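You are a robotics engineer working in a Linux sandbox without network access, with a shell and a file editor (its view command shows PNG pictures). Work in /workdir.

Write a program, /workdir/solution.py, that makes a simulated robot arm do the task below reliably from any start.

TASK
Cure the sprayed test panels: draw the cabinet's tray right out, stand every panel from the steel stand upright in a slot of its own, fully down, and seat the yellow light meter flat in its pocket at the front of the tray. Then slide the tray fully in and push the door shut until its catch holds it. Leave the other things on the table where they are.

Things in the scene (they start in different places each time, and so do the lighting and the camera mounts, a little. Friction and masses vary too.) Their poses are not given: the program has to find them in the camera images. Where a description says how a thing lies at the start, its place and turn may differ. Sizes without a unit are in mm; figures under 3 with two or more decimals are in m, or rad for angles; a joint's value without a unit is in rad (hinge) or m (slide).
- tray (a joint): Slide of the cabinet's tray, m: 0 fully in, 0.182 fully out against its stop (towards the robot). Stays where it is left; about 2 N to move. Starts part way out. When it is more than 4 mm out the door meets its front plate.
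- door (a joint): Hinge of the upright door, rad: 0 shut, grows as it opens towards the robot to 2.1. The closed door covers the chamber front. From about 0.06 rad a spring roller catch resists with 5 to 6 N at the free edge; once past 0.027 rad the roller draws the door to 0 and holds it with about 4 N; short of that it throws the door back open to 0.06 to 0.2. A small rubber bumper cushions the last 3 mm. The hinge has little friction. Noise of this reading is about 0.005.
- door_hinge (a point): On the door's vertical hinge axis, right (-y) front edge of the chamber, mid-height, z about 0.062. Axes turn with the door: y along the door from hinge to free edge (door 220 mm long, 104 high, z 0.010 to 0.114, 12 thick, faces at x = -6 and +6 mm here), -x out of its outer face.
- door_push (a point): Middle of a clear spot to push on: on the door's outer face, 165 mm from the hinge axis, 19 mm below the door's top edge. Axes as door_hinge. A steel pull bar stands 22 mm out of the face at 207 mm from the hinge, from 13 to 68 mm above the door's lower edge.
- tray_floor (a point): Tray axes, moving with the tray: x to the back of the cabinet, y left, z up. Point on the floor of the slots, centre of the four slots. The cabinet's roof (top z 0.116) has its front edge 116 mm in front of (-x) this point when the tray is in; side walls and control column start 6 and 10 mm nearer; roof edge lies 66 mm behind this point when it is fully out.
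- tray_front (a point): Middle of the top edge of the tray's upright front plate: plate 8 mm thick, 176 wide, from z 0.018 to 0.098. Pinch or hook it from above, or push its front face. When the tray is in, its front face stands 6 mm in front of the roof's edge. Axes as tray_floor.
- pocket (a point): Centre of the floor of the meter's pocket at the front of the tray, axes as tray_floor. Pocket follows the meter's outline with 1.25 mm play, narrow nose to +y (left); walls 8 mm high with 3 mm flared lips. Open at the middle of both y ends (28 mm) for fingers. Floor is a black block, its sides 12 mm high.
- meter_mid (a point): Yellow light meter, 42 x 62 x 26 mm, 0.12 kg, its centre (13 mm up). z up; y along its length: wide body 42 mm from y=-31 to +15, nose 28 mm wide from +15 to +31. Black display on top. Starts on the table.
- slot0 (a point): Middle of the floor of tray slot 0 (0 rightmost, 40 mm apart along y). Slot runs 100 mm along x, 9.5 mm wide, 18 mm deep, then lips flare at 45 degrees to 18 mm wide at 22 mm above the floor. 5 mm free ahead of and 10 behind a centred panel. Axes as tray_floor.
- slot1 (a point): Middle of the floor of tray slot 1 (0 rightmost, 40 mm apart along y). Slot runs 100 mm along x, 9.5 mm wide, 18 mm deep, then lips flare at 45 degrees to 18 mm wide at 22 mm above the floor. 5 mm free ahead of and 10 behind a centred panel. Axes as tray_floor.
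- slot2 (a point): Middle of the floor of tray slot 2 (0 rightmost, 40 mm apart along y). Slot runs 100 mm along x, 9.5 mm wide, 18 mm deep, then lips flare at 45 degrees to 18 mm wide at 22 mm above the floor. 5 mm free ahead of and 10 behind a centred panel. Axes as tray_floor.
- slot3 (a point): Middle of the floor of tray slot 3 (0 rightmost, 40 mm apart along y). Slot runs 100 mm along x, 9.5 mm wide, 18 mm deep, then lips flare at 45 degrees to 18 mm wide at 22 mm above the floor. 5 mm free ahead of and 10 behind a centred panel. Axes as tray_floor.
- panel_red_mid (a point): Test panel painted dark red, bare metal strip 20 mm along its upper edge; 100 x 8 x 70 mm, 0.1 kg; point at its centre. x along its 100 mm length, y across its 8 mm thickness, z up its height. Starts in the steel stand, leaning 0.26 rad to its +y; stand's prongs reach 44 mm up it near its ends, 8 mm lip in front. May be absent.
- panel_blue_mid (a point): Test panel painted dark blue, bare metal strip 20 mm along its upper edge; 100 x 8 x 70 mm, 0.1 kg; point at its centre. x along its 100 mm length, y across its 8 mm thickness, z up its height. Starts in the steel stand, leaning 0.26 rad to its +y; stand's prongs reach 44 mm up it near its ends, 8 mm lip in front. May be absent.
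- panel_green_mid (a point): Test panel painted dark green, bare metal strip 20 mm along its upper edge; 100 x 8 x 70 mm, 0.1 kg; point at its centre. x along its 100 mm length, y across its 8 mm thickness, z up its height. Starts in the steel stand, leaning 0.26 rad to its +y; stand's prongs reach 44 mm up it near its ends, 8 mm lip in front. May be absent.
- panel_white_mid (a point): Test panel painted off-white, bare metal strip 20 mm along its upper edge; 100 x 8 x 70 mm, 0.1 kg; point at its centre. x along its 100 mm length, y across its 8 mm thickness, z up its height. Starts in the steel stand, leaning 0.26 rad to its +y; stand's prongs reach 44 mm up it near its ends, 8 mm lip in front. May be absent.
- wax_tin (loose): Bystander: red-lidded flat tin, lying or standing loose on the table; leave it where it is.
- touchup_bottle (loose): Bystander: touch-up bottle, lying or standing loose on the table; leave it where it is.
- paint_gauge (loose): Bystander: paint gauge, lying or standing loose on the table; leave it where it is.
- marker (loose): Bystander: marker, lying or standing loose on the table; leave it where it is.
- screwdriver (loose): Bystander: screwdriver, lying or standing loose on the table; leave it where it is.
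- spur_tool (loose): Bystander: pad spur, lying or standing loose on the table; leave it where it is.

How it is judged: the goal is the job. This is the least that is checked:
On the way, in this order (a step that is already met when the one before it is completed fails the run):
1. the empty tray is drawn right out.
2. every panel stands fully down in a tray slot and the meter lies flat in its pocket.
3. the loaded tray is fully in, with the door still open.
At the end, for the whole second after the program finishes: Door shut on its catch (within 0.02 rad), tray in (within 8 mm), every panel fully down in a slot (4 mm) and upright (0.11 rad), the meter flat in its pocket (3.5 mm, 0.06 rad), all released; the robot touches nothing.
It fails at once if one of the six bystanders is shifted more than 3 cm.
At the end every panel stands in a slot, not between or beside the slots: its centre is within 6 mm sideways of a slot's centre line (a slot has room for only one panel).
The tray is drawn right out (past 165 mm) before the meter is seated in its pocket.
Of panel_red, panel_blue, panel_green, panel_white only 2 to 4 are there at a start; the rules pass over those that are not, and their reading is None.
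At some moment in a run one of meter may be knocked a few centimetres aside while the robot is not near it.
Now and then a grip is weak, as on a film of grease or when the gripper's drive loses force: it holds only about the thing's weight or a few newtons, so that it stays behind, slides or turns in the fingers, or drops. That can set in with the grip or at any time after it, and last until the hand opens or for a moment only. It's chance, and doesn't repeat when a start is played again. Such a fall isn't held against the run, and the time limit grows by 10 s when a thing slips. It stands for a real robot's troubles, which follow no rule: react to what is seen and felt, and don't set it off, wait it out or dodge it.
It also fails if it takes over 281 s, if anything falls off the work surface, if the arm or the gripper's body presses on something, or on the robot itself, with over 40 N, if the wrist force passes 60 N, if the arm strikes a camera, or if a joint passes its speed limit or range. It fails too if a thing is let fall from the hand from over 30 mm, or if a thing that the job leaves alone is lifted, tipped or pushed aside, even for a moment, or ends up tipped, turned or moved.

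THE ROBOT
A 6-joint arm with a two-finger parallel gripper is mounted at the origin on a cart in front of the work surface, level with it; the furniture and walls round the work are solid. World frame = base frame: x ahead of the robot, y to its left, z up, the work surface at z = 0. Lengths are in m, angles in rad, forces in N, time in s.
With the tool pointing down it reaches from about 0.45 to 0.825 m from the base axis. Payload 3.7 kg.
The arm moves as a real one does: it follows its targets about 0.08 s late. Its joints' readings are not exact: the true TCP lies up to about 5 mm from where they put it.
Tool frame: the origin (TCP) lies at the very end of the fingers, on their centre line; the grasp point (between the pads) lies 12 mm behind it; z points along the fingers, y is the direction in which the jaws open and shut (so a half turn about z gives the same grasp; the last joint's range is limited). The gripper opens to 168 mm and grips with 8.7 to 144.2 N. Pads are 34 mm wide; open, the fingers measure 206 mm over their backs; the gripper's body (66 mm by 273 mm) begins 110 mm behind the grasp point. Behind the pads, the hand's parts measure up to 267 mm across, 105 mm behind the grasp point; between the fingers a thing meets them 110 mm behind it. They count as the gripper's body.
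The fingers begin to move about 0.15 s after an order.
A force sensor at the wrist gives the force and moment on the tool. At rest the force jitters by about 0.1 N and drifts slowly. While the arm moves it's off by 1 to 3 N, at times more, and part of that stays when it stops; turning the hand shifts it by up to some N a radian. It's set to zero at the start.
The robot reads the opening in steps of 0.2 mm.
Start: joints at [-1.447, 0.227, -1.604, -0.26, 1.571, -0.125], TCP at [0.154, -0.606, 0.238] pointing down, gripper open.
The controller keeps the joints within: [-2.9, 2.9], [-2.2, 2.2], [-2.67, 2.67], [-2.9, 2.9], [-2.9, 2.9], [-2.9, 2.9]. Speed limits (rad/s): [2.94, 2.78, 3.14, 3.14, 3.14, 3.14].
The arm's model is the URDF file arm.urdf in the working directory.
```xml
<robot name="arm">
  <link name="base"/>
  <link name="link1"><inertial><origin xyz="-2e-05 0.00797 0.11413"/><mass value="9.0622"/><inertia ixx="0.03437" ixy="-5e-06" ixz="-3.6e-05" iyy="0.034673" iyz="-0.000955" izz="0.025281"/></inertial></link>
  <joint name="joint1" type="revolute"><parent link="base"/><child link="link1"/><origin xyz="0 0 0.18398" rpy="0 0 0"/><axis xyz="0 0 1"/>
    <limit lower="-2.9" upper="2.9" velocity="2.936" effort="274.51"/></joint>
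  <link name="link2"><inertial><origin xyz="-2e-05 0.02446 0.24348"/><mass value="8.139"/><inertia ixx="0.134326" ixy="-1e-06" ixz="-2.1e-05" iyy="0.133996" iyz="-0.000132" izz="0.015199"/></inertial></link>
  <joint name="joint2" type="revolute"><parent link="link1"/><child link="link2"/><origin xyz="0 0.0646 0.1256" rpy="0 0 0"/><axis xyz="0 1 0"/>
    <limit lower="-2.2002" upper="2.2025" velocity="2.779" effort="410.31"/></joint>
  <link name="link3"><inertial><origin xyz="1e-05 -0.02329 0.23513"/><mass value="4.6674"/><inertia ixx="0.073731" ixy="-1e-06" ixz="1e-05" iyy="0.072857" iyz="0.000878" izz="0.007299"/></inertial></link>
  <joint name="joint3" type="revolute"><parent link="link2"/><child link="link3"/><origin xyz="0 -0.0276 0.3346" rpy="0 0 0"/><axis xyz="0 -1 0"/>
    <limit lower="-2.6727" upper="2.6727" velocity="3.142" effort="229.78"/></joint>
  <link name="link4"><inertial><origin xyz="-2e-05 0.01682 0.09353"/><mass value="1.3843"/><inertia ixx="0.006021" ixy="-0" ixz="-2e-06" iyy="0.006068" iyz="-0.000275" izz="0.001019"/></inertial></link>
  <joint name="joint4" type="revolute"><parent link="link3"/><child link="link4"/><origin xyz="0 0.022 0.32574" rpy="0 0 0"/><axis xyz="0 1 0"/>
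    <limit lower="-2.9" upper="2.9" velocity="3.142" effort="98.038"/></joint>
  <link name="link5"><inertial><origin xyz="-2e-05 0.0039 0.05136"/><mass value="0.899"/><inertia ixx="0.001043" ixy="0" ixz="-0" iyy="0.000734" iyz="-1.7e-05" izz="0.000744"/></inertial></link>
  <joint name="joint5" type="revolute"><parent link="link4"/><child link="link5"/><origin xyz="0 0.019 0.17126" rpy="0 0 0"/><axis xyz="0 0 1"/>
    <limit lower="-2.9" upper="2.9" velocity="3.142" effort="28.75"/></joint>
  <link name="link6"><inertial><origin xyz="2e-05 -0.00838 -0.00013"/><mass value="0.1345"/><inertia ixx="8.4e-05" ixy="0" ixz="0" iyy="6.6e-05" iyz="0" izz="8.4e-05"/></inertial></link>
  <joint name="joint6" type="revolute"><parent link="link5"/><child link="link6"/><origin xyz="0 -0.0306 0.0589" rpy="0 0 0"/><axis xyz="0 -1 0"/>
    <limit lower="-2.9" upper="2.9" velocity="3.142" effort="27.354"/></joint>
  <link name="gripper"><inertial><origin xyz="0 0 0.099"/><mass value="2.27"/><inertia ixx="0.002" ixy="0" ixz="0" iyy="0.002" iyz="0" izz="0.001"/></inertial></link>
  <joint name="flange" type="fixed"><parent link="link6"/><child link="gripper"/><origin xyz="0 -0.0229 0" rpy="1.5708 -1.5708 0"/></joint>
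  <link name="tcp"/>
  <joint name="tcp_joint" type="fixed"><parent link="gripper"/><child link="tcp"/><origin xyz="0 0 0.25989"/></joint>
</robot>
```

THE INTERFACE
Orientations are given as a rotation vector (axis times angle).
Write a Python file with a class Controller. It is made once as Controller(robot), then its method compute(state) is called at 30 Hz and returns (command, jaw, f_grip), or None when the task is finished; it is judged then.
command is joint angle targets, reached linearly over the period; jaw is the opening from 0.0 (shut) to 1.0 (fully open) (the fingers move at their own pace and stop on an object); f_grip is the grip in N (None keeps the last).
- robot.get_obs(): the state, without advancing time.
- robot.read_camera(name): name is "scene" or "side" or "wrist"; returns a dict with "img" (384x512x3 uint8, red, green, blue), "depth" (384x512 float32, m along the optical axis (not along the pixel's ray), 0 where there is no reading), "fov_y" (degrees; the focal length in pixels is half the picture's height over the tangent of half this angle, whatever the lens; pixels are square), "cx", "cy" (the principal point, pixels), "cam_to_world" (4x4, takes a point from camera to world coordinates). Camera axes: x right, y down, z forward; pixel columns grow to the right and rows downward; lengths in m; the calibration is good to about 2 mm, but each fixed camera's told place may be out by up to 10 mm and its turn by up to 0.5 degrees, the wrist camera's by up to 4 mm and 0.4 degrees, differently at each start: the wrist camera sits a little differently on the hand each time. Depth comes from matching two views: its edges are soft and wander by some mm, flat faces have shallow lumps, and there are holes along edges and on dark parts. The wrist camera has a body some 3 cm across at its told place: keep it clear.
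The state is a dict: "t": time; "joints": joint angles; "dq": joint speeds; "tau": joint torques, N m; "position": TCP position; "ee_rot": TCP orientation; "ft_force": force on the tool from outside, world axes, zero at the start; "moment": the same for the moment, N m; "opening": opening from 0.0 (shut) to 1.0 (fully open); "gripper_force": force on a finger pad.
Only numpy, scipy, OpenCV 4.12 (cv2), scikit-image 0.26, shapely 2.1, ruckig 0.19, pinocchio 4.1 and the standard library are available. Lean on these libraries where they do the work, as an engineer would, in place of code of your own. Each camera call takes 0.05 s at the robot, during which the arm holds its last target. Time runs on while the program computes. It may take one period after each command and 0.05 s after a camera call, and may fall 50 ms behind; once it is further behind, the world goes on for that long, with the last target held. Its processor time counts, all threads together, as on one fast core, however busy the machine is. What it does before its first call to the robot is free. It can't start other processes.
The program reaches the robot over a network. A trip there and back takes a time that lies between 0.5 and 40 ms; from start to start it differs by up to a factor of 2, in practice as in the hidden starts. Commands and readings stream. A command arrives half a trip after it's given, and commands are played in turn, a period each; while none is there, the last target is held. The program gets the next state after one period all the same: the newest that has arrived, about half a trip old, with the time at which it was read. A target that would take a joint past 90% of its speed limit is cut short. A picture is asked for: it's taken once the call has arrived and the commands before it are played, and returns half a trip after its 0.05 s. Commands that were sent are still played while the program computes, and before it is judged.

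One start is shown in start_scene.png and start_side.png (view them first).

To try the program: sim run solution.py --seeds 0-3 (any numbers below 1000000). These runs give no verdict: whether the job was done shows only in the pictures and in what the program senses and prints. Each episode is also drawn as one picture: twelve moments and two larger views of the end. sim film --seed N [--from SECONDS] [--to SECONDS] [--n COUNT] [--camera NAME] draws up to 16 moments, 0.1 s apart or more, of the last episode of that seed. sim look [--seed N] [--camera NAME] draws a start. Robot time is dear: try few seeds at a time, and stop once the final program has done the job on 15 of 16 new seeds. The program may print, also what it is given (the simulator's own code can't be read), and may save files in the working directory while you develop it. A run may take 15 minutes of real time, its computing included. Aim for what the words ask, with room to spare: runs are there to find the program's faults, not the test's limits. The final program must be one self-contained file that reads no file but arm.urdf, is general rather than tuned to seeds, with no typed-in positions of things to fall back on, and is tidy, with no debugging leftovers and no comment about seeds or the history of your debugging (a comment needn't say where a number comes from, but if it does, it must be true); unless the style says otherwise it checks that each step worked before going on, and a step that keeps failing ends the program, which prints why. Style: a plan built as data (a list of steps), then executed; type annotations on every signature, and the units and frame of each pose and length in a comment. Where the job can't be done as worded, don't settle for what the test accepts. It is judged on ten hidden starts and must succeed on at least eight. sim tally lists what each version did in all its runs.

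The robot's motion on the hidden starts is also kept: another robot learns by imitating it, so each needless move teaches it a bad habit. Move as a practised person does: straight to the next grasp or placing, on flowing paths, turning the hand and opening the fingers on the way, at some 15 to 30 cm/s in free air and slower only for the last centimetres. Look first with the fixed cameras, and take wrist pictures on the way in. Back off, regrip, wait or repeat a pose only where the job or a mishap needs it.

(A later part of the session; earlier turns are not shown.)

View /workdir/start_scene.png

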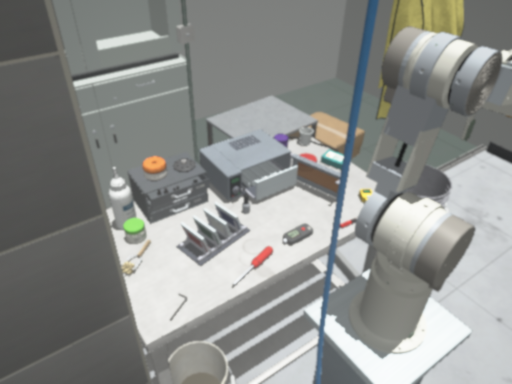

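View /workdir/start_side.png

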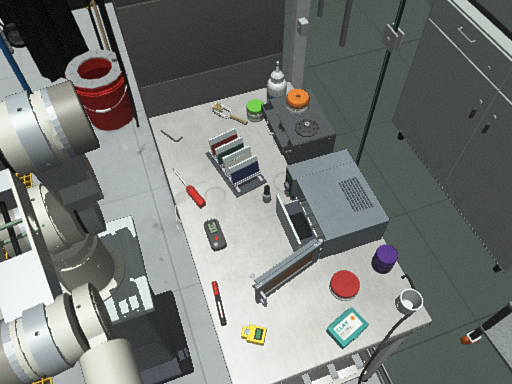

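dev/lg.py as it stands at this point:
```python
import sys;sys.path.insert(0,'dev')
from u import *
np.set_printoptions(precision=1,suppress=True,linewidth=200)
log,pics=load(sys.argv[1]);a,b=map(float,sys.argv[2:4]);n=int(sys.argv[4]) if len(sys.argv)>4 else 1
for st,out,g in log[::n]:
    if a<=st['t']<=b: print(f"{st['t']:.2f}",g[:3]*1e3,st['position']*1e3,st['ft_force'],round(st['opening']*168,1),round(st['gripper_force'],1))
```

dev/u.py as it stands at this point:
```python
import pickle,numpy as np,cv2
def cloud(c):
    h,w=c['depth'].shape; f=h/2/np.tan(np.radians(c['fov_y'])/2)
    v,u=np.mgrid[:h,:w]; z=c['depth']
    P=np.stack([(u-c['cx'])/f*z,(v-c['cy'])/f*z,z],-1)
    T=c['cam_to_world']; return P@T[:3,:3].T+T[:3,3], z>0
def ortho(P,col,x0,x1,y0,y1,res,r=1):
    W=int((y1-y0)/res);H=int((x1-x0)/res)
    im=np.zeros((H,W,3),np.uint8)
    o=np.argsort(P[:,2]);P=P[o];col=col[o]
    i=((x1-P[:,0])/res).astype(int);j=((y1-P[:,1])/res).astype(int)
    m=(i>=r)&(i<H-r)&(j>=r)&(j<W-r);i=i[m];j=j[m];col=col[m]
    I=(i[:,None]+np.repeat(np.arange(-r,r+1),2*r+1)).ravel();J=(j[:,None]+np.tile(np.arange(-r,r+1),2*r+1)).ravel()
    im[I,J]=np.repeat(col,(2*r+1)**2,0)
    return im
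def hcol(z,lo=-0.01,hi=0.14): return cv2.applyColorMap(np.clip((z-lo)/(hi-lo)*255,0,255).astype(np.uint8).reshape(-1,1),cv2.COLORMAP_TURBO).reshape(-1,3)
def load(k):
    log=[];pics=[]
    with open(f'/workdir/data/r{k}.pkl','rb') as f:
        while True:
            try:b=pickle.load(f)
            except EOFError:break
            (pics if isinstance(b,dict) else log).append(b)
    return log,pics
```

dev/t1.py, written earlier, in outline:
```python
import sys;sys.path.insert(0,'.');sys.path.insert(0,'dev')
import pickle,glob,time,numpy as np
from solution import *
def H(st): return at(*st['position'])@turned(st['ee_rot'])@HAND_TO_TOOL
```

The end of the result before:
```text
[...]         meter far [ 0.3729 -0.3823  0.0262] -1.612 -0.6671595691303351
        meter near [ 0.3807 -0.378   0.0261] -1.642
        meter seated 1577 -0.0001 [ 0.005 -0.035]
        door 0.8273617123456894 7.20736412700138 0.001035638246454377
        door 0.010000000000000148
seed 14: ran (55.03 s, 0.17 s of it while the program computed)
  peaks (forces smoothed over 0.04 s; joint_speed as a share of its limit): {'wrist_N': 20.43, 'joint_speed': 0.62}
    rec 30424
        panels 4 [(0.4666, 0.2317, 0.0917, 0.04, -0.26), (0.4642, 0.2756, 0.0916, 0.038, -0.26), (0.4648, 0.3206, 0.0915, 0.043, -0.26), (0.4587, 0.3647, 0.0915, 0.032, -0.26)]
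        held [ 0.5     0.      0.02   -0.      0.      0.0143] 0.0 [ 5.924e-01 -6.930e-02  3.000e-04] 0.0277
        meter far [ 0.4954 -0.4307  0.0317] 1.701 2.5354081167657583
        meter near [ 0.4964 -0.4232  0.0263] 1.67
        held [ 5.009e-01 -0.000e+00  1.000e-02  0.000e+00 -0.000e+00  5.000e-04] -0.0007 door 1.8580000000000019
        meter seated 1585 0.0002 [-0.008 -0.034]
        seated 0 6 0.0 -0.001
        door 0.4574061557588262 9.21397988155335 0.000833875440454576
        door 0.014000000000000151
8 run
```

```bash
cd /workdir; grep -A60 "^seed 11" dev/out1.txt | grep -B6 -A4 stuck; python dev/lg.py 27276 34.3 36 2; python dev/lg.py 29933 15.9 17.6 2; python dev/lg.py 27863 28.2 30.5 2; cat > dev/sh.py <<'E'
import sys;sys.path.insert(0,'dev')
from u import *
ims=[]
for a in sys.argv[1:]:
    k,i=a.split(':');log,pics=load(k);c=pics[int(i)];print([(p['name'][0],round(p['st']['t'],1)) for p in pics])
    ims.append(cv2.resize(c['img'][...,::-1],None,fx=2,fy=2,interpolation=cv2.INTER_CUBIC))
if len(ims)%2: ims.append(ims[0]*0)
cv2.imwrite('pics/m.png',np.vstack([np.hstack(ims[i:i+2]) for i in range(0,len(ims),2)]))
E
python dev/sh.py 27276:-1 27276:-2 29933:7 29933:8; grep drawn dev/out1.txt
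```

View /workdir/pics/m.png

```text
        down False [ 0.  -0.2 -0.7] [ 0.     -0.0001  0.0005]
        meter seated 1526 0.0001 [ 0.003 -0.035]
        seated 3 6 0.0002 0.004
        seated 2 6 0.0004 0.004
     28.1 s  seat the meter: done
        stop [-0.1813  0.0002 -0.0009]
     29.7 s  slide the tray in: the tray stuck before it was in
        stop [ 0.0004 -0.0002  0.0006]
     33.2 s  slide the tray in: done
        door 0.6914418953228746 9.81062547881018 -0.00016923325527702995
        door 0.006000000000000144
34.35 [ 553.  -184.4  135. ] [ 577.  -133.3   96.9] [ 1.2  1.2 -0.2] 34.0 0.0
34.42 [ 544.7 -200.8  135. ] [ 575.3 -138.   108.7] [ 1.   2.1 -0. ] 43.9 0.0
34.48 [ 536.3 -217.2  135. ] [ 572.  -145.8  119.8] [-0.4  1.8  0.4] 54.2 0.0
34.55 [ 527.9 -233.7  135. ] [ 567.3 -156.6  129.1] [-0.4  2.   2. ] 64.6 0.0
34.62 [ 519.7 -249.8  132.5] [ 561.5 -170.3  135.6] [0.1 2.1 2.3] 74.7 0.0
34.68 [ 513.9 -261.3  120.1] [ 554.2 -186.3  138.5] [0.1 0.3 2.1] 78.7 0.0
34.75 [ 512.6 -263.8  102.1] [ 545.5 -203.   138.1] [0.2 0.1 2. ] 79.6 0.0
34.82 [ 512.6 -263.8   83.6] [ 536.7 -219.2  135.6] [-1.7 -1.   0. ] 79.9 0.0
34.88 [ 512.6 -263.8   74.4] [ 529.6 -234.2  131.9] [-0.4 -0.9  1.2] 80.1 0.0
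34.95 [ 512.6 -263.8   74.4] [ 524.  -246.4  125.2] [-1.6 -1.6  2.4] 80.1 0.0
35.02 [ 512.6 -263.8   74.4] [ 519.4 -255.2  115.3] [-0.8 -1.   1. ] 80.1 0.0
15.90 [495.5 311.   73.2] [497.1 313.  109.2] [0.6 1.8 0.6] 22.0 0.0
15.97 [495.5 311.   73.2] [495.6 316.4 101.5] [-0.1  1.4 -0.9] 22.0 0.0
16.03 [495.5 311.   73.2] [495.7 316.8  93.9] [1.3 0.9 0.5] 22.0 0.0
16.10 [495.5 311.   73.2] [495.3 314.8  86.3] [ 0.   1.  -1.3] 22.0 0.0
16.17 [495.5 311.   73.2] [495.1 312.4  80.7] [ 0.9 -0.1 -1.6] 22.0 0.0
16.23 [495.5 311.   73.2] [495.6 310.9  77.4] [ 0.9 -0.4 -0.5] 22.0 0.0
16.30 [495.5 311.   73.2] [496.  310.4  75.5] [ 0.6  0.  -0.2] 22.0 0.0
16.37 [495.5 311.   73.2] [496.1 310.3  74.2] [ 0.8  0.5 -0.2] 22.0 0.0
16.43 [495.5 311.   73.2] [496.1 310.3  73.7] [ 0.6  0.3 -0.3] 22.0 0.0
16.50 [495.5 311.   73.2] [496.2 310.4  73.7] [0.8 0.4 0.3] 22.0 0.0
16.57 [495.5 311.   73.2] [496.2 310.4  73.7] [0.7 0.3 0.4] 22.0 0.0
16.63 [495.5 311.   73.2] [496.1 310.6  73.7] [0.7 0.4 0.2] 22.0 0.0
16.70 [495.5 311.   73.2] [496.  310.7  73.7] [0.8 0.4 0.2] 19.6 0.0
16.77 [495.5 311.   73.2] [495.9 310.9  73.7] [0.6 1.  0.3] 11.2 0.0
16.83 [495.5 311.   73.2] [495.8 311.1  73.6] [ 1.5  2.3 -0.7] 8.1 10.0
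16.90 [495.6 312.9  80.5] [495.8 311.2  73.5] [1.9 2.3 0.5] 8.1 10.0
16.97 [495.6 314.9  87.7] [495.7 311.2  73.5] [2.6 2.1 0.7] 8.1 10.0
17.03 [495.6 314.9 106.4] [495.3 311.1  73.4] [ 1.2  2.2 -0.4] 8.1 6.1
17.10 [495.6 314.9 125.1] [494.4 310.9  74.1] [ 0.7  1.9 -1.6] 8.1 5.7
17.17 [495.6 314.9 143.8] [493.9 311.2  77.6] [ 0.8  1.8 -2.1] 8.1 5.7
17.23 [496.5 311.5 161.9] [494.  311.9  84.9] [ 0.4  0.8 -1.3] 8.1 5.7
17.30 [500.3 297.7 173.1] [494.2 312.6  95.6] [ 0.7  0.4 -1.5] 4.7 0.0
17.37 [500.3 297.7 173.1] [494.5 313.  109.4] [ 1.2  0.9 -1.1] 1.1 0.0
17.43 [500.3 297.7 173.1] [495.3 312.7 125.2] [1.2 1.5 0.5] 0.4 0.0
17.50 [500.3 297.7 173.1] [496.5 311.  141.2] [ 0.1 -0.5  0.9] 0.4 0.0
17.57 [500.3 297.7 173.1] [498.  308.3 155.2] [0.3 0.4 2.3] 0.4 0.0
28.23 [494.4 -77.1  68. ] [494.5 -77.2  49.1] [0.1 0.1 0.2] 75.8 0.0
28.30 [494.4 -77.1  87. ] [494.5 -77.2  49.2] [ 0.6 -0.2  0.7] 76.0 0.0
28.37 [494.4 -77.1 106. ] [493.1 -76.7  49.5] [-0.1  0.1 -1.6] 76.0 0.0
28.43 [494.4 -77.1 125. ] [491.6 -76.2  52.7] [-0.2  0.3 -2.9] 76.0 0.0
28.50 [483.8 -76.5 125. ] [491.4 -76.2  60.4] [ 0.4  0.6 -1.8] 76.0 0.0
28.57 [473.1 -75.9 125. ] [491.7 -76.3  71.8] [-0.2  0.2 -1.1] 76.0 0.0
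28.63 [462.5 -75.4 125. ] [491.6 -76.3  85.6] [ 0.9  0.3 -0.2] 75.8 0.0
28.70 [451.8 -74.8 124.7] [489.9 -76.3  99.5] [1.5 0.1 0.6] 69.7 0.0
28.77 [441.3 -74.2 123. ] [486.4 -76.3 111.8] [0.7 0.2 1. ] 60.3 0.0
28.83 [432.1 -73.7 118. ] [481.5 -76.4 121.4] [ 1.4 -0.3  2.5] 50.2 0.0
28.90 [427.  -73.4 108.9] [473.9 -76.  126.3] [ 1.6 -0.7  2.6] 39.8 0.0
28.97 [426.3 -73.4  98.3] [464.3 -75.5 127.1] [1.5 0.  1.7] 29.5 0.0
29.03 [426.3 -73.4  87.6] [453.9 -74.7 124.6] [-0.4  0.4  0.4] 19.1 0.0
29.10 [427.6 -73.5  82.3] [445.  -74.2 120.8] [-1.   0.5  0.2] 8.8 0.0
29.17 [430.3 -73.6  82.3] [438.5 -74.  115.8] [-0.7  0.8  0.6] 2.2 0.0
29.23 [433.2 -73.8  82.3] [433.7 -73.8 109.4] [-0.5  0.   0.6] 0.4 0.0
29.30 [437.9 -74.   82.3] [430.7 -73.6 102.3] [-0.4  0.6 -0.3] 0.4 0.0
29.37 [444.2 -74.4  82.3] [429.5 -73.4  95.3] [-0.5  0.8 -0.6] 0.4 0.0
29.43 [452.3 -74.8  82.3] [430.  -73.5  89.3] [-0.4  0.  -1.1] 0.4 0.0
29.50 [461.9 -75.3  82.3] [431.3 -73.5  84.4] [-0.9  0.1 -1.1] 0.4 0.0
29.57 [472.5 -75.9  82.3] [434.4 -73.6  81.7] [-1.   0.1 -1.4] 0.4 0.0
29.63 [430.9 -73.5  81.4] [439.8 -74.   81.5] [-1.   0.8 -2.3] 0.4 1.5
29.70 [424.9 -73.2  81.4] [440.4 -73.8  80.6] [ 2.4 -0.  -0.8] 0.4 0.0
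29.77 [424.9 -73.2  81.4] [436.7 -73.3  80.4] [-1.   0.6 -1.4] 0.4 0.0
29.83 [424.9 -73.2  81.4] [435.3 -73.5  82.2] [0.2 0.5 0.6] 0.4 0.0
29.90 [424.9 -73.2  81.4] [434.1 -73.8  83.5] [0.7 0.1 1.1] 0.4 0.0
29.97 [424.9 -73.2  81.4] [432.  -73.8  83.4] [0.3 0.1 0.9] 0.4 0.0
30.03 [424.9 -73.2  81.4] [429.4 -73.5  82.7] [-0.1  0.2  0.2] 0.4 0.0
30.10 [424.9 -73.2  81.4] [427.1 -73.4  82. ] [-0.3  0.1 -0.1] 0.4 0.0
30.17 [424.9 -73.2  81.4] [425.6 -73.3  81.9] [-0.4  0.2 -0. ] 0.4 0.0
30.23 [424.9 -73.2  81.4] [425.1 -73.3  82. ] [-0.3 -0.   0.4] 0.4 0.0
30.30 [424.9 -73.2  90.2] [425.1 -73.3  82. ] [ 0.1 -0.   0.3] 0.4 0.0
30.37 [424.9 -73.2 107.6] [425.  -73.3  81.9] [ 0.1 -0.1  0.5] 0.4 0.0
30.43 [424.9 -73.2 125. ] [423.9 -72.9  81.3] [ 0.1  0.2 -0.7] 0.4 0.0
30.50 [425.4 -73.2 114.3] [422.3 -72.3  82.3] [-0.6  0.5 -2.6] 0.4 0.0
[('w', 0.0), ('s', 0.0), ('w', 3.4), ('w', 6.7), ('w', 8.4), ('w', 11.8), ('w', 13.6), ('w', 17.9), ('w', 19.8), ('w', 24.6), ('w', 26.5), ('w', 32.0), ('w', 33.9), ('s', 33.9)]
[('w', 0.0), ('s', 0.0), ('w', 3.4), ('w', 6.7), ('w', 8.4), ('w', 11.8), ('w', 13.6), ('w', 17.9), ('w', 19.8), ('w', 24.6), ('w', 26.5), ('w', 32.0), ('w', 33.9), ('s', 33.9)]
[('w', 0.0), ('s', 0.0), ('w', 3.4), ('w', 6.7), ('w', 8.6), ('w', 12.3), ('w', 14.2), ('w', 18.7), ('s', 18.7), ('w', 22.8), ('s', 22.8), ('w', 24.2), ('s', 24.2), ('w', 25.6), ('s', 25.6)]
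[('w', 0.0), ('s', 0.0), ('w', 3.4), ('w', 6.7), ('w', 8.6), ('w', 12.3), ('w', 14.2), ('w', 18.7), ('s', 18.7), ('w', 22.8), ('s', 22.8), ('w', 24.2), ('s', 24.2), ('w', 25.6), ('s', 25.6)]
seed 7 drawn, picture: /workdir/pics/film_28_7.png
seed 8 drawn, picture: /workdir/pics/film_28_8.png
seed 9 drawn, picture: /workdir/pics/film_28_9.png
seed 10 drawn, picture: /workdir/pics/film_28_10.png
seed 11 drawn, picture: /workdir/pics/film_28_11.png
seed 12 drawn, picture: /workdir/pics/film_28_12.png
seed 13 drawn, picture: /workdir/pics/film_28_13.png
seed 14 drawn, picture: /workdir/pics/film_28_14.png
```

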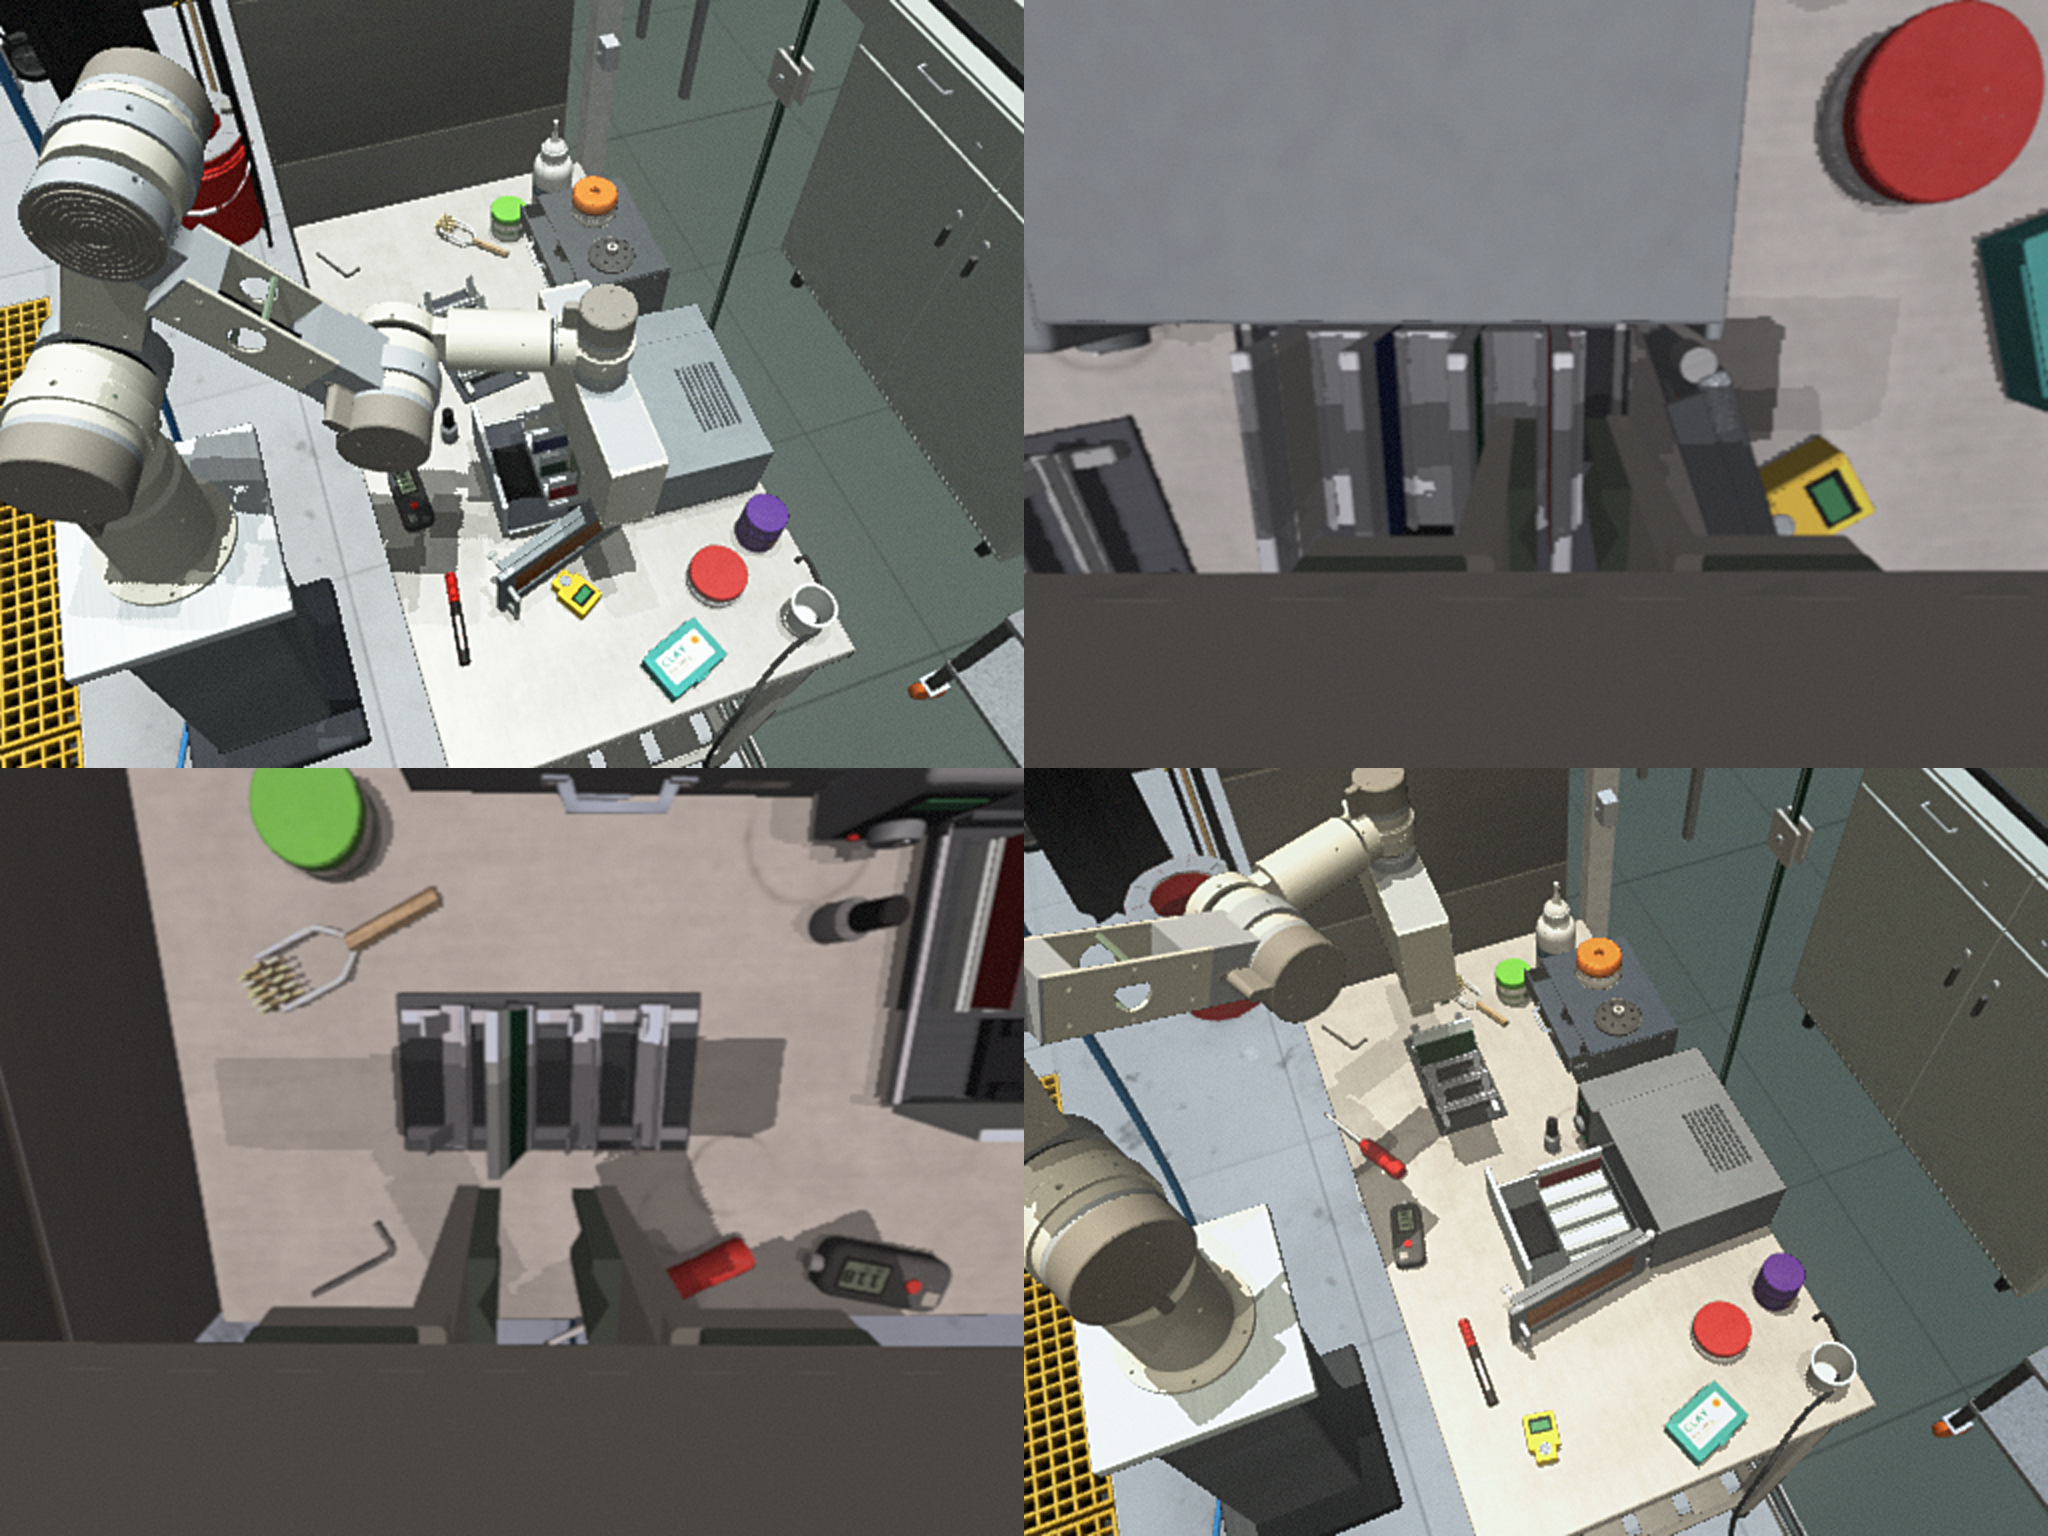

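```bash
cd /workdir; cat > dev/t10.py <<'E'
from t1 import *
from u import *
for f in sorted(glob.glob('data/r*.pkl')):
    log,pics=load(f[6:-4]);ev=[];cur=None;t0=None
    for i,(st,out,g) in enumerate(log):
        if out is None or i<6: continue
        cmd=min(l[1][2] for l in log[i-5:i+1]);shut=all(l[1][1]==0 for l in log[i-5:i+1]);o=st['opening']*168
        holding=shut and o>6 and abs(o-log[i-3][0]['opening']*168)<.5
        if not shut: t0=None
        if holding and t0 is None:t0=st['t']
        if holding and st['gripper_force']<.85*cmd:
            if cur is None: cur=[round(st['t'],1),round(st['t']-t0,1),round(o),cmd,[]];ev.append(cur)
            cur[4].append(round(st['gripper_force'],1))
        else: cur=None
    print(f,[(*e[:4],len(e[4]),min(e[4])) for e in ev])
    W=[p for p in pics if p['name']=='wrist'];w=WristCamera(W[0],H(W[0]['st']),.168)
    if W[-1]['st']['t']>37 and W[-1]['st']['opening']<.02:
        V=[w.view(W[i],W[i]['st']['opening']*.168) for i in (1,4,-1)];c=find_cabinet(fixed_view(pics[1]));c=locate_cabinet(V[0],c,.008);c=locate_cabinet(V[1],c,.004)
        xy,l=V[2].crossings(at_height(c,V[2].floor+.114),.006,(.03,-.09),(.052,.1))
        r=least_squares(lambda t:np.tanh((xy[:,0]-t[0]+t[1]*(xy[:,1]+.104))/.0015)-l,[.044,0]);print('    door x at hinge, angle',r.x,door_angle(V[2],c))
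E
python dev/t10.py
```

```text
data/r27147.pkl [(4.4, 0.0, 22, 10.0, 1, 0.0), (10.2, 0.0, 22, 10.0, 1, 0.0), (16.6, 0.0, 22, 10.0, 1, 0.0), (23.8, 0.0, 22, 10.0, 1, 0.0), (31.9, 0.0, 80, 10.0, 1, 0.0), (36.5, 0.0, 80, 10.0, 1, 0.0)]
    door x at hinge, angle [0.0437 0.0279] 0.030000000000000165
data/r27194.pkl [(4.3, 0.0, 22, 10.0, 1, 0.0), (10.6, 0.0, 22, 10.0, 1, 0.0), (17.1, 0.0, 22, 10.0, 1, 0.0), (25.5, 0.0, 80, 10.0, 1, 0.0), (30.5, 0.0, 80, 10.0, 1, 0.0)]
    door x at hinge, angle [0.0435 0.0661] 0.0700000000000002
data/r27276.pkl []
data/r27315.pkl [(24.0, 0.0, 35, 10.0, 1, 0.0)]
    door x at hinge, angle [0.0442 0.0045] 0.0020000000000001406
data/r27847.pkl []
    door x at hinge, angle [0.0438 0.0039] 0.006000000000000144
data/r27863.pkl [(4.7, 0.0, 22, 10.0, 1, 0.0), (9.8, 0.0, 22, 10.0, 1, 0.0), (16.0, 0.0, 22, 10.0, 1, 0.0), (23.8, 0.0, 80, 10.0, 1, 0.0), (28.6, 0.0, 76, 16.0, 1, 0.0)]
    door x at hinge, angle [0.0436 0.0047] 0.006000000000000144
data/r28622.pkl [(4.5, 0.0, 22, 10.0, 1, 0.0), (9.9, 0.0, 22, 10.0, 1, 0.0), (16.3, 0.0, 22, 10.0, 1, 0.0), (23.3, 0.0, 22, 10.0, 1, 0.0), (31.4, 0.0, 80, 10.0, 1, 0.0), (36.4, 0.0, 76, 16.0, 1, 0.0)]
    door x at hinge, angle [0.0432 0.001 ] 0.006000000000000144
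data/r28964.pkl [(17.5, 0.0, 31, 10.0, 1, 0.0), (25.2, 0.0, 49, 10.0, 1, 0.0)]
    door x at hinge, angle [0.0434 0.002 ] 0.006000000000000144
data/r28997.pkl [(4.6, 0.0, 22, 10.0, 1, 0.0), (9.8, 0.0, 22, 10.0, 1, 0.0), (16.2, 0.0, 22, 10.0, 1, 0.0), (23.1, 0.0, 22, 10.0, 1, 0.0), (31.3, 0.0, 80, 10.0, 1, 0.0), (36.3, 0.0, 76, 16.0, 1, 0.0)]
    door x at hinge, angle [0.0441 0.0063] 0.006000000000000144
data/r29345.pkl [(4.7, 0.0, 22, 10.0, 1, 0.0), (10.0, 0.0, 22, 10.0, 1, 0.0), (16.1, 0.0, 22, 10.0, 1, 0.0), (22.8, 0.0, 22, 10.0, 1, 0.0), (30.1, 0.0, 22, 10.0, 1, 0.0), (38.1, 0.0, 80, 10.0, 1, 0.0), (42.9, 0.0, 76, 16.0, 1, 0.0)]
    door x at hinge, angle [0.0432 0.0039] 0.010000000000000148
data/r29582.pkl [(4.6, 0.0, 22, 10.0, 1, 0.0), (10.5, 0.0, 22, 10.0, 1, 0.0), (12.5, 2.0, 8, 30.0, 3, 6.8), (16.7, 0.0, 22, 10.0, 1, 0.0), (23.9, 0.0, 22, 10.0, 1, 0.0), (31.9, 0.0, 80, 10.0, 1, 0.0), (36.5, 0.0, 80, 10.0, 1, 0.0)]
    door x at hinge, angle [0.043  0.0191] 0.026000000000000162
data/r29839.pkl [(29.2, 0.1, 62, 30.0, 61, 22.5)]
    door x at hinge, angle [0.0433 0.002 ] 0.006000000000000144
data/r29903.pkl []
    door x at hinge, angle [0.0436 0.0022] 0.006000000000000144
data/r29933.pkl [(4.7, 0.0, 22, 10.0, 1, 0.0), (10.0, 0.0, 22, 10.0, 1, 0.0), (16.7, 0.0, 22, 10.0, 1, 0.0), (17.0, 0.3, 8, 10.0, 9, 5.7)]
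data/r30424.pkl [(4.6, 0.0, 22, 10.0, 1, 0.0), (10.1, 0.0, 22, 10.0, 1, 0.0), (16.6, 0.0, 22, 10.0, 1, 0.0), (23.8, 0.0, 22, 10.0, 1, 0.0), (31.5, 0.0, 40, 10.0, 1, 0.0), (40.2, 0.0, 80, 10.0, 1, 0.0), (42.1, 1.9, 62, 30.0, 3, 10.2), (45.2, 0.0, 76, 16.0, 1, 0.0)]
    door x at hinge, angle [0.0444 0.0078] 0.006000000000000144
```

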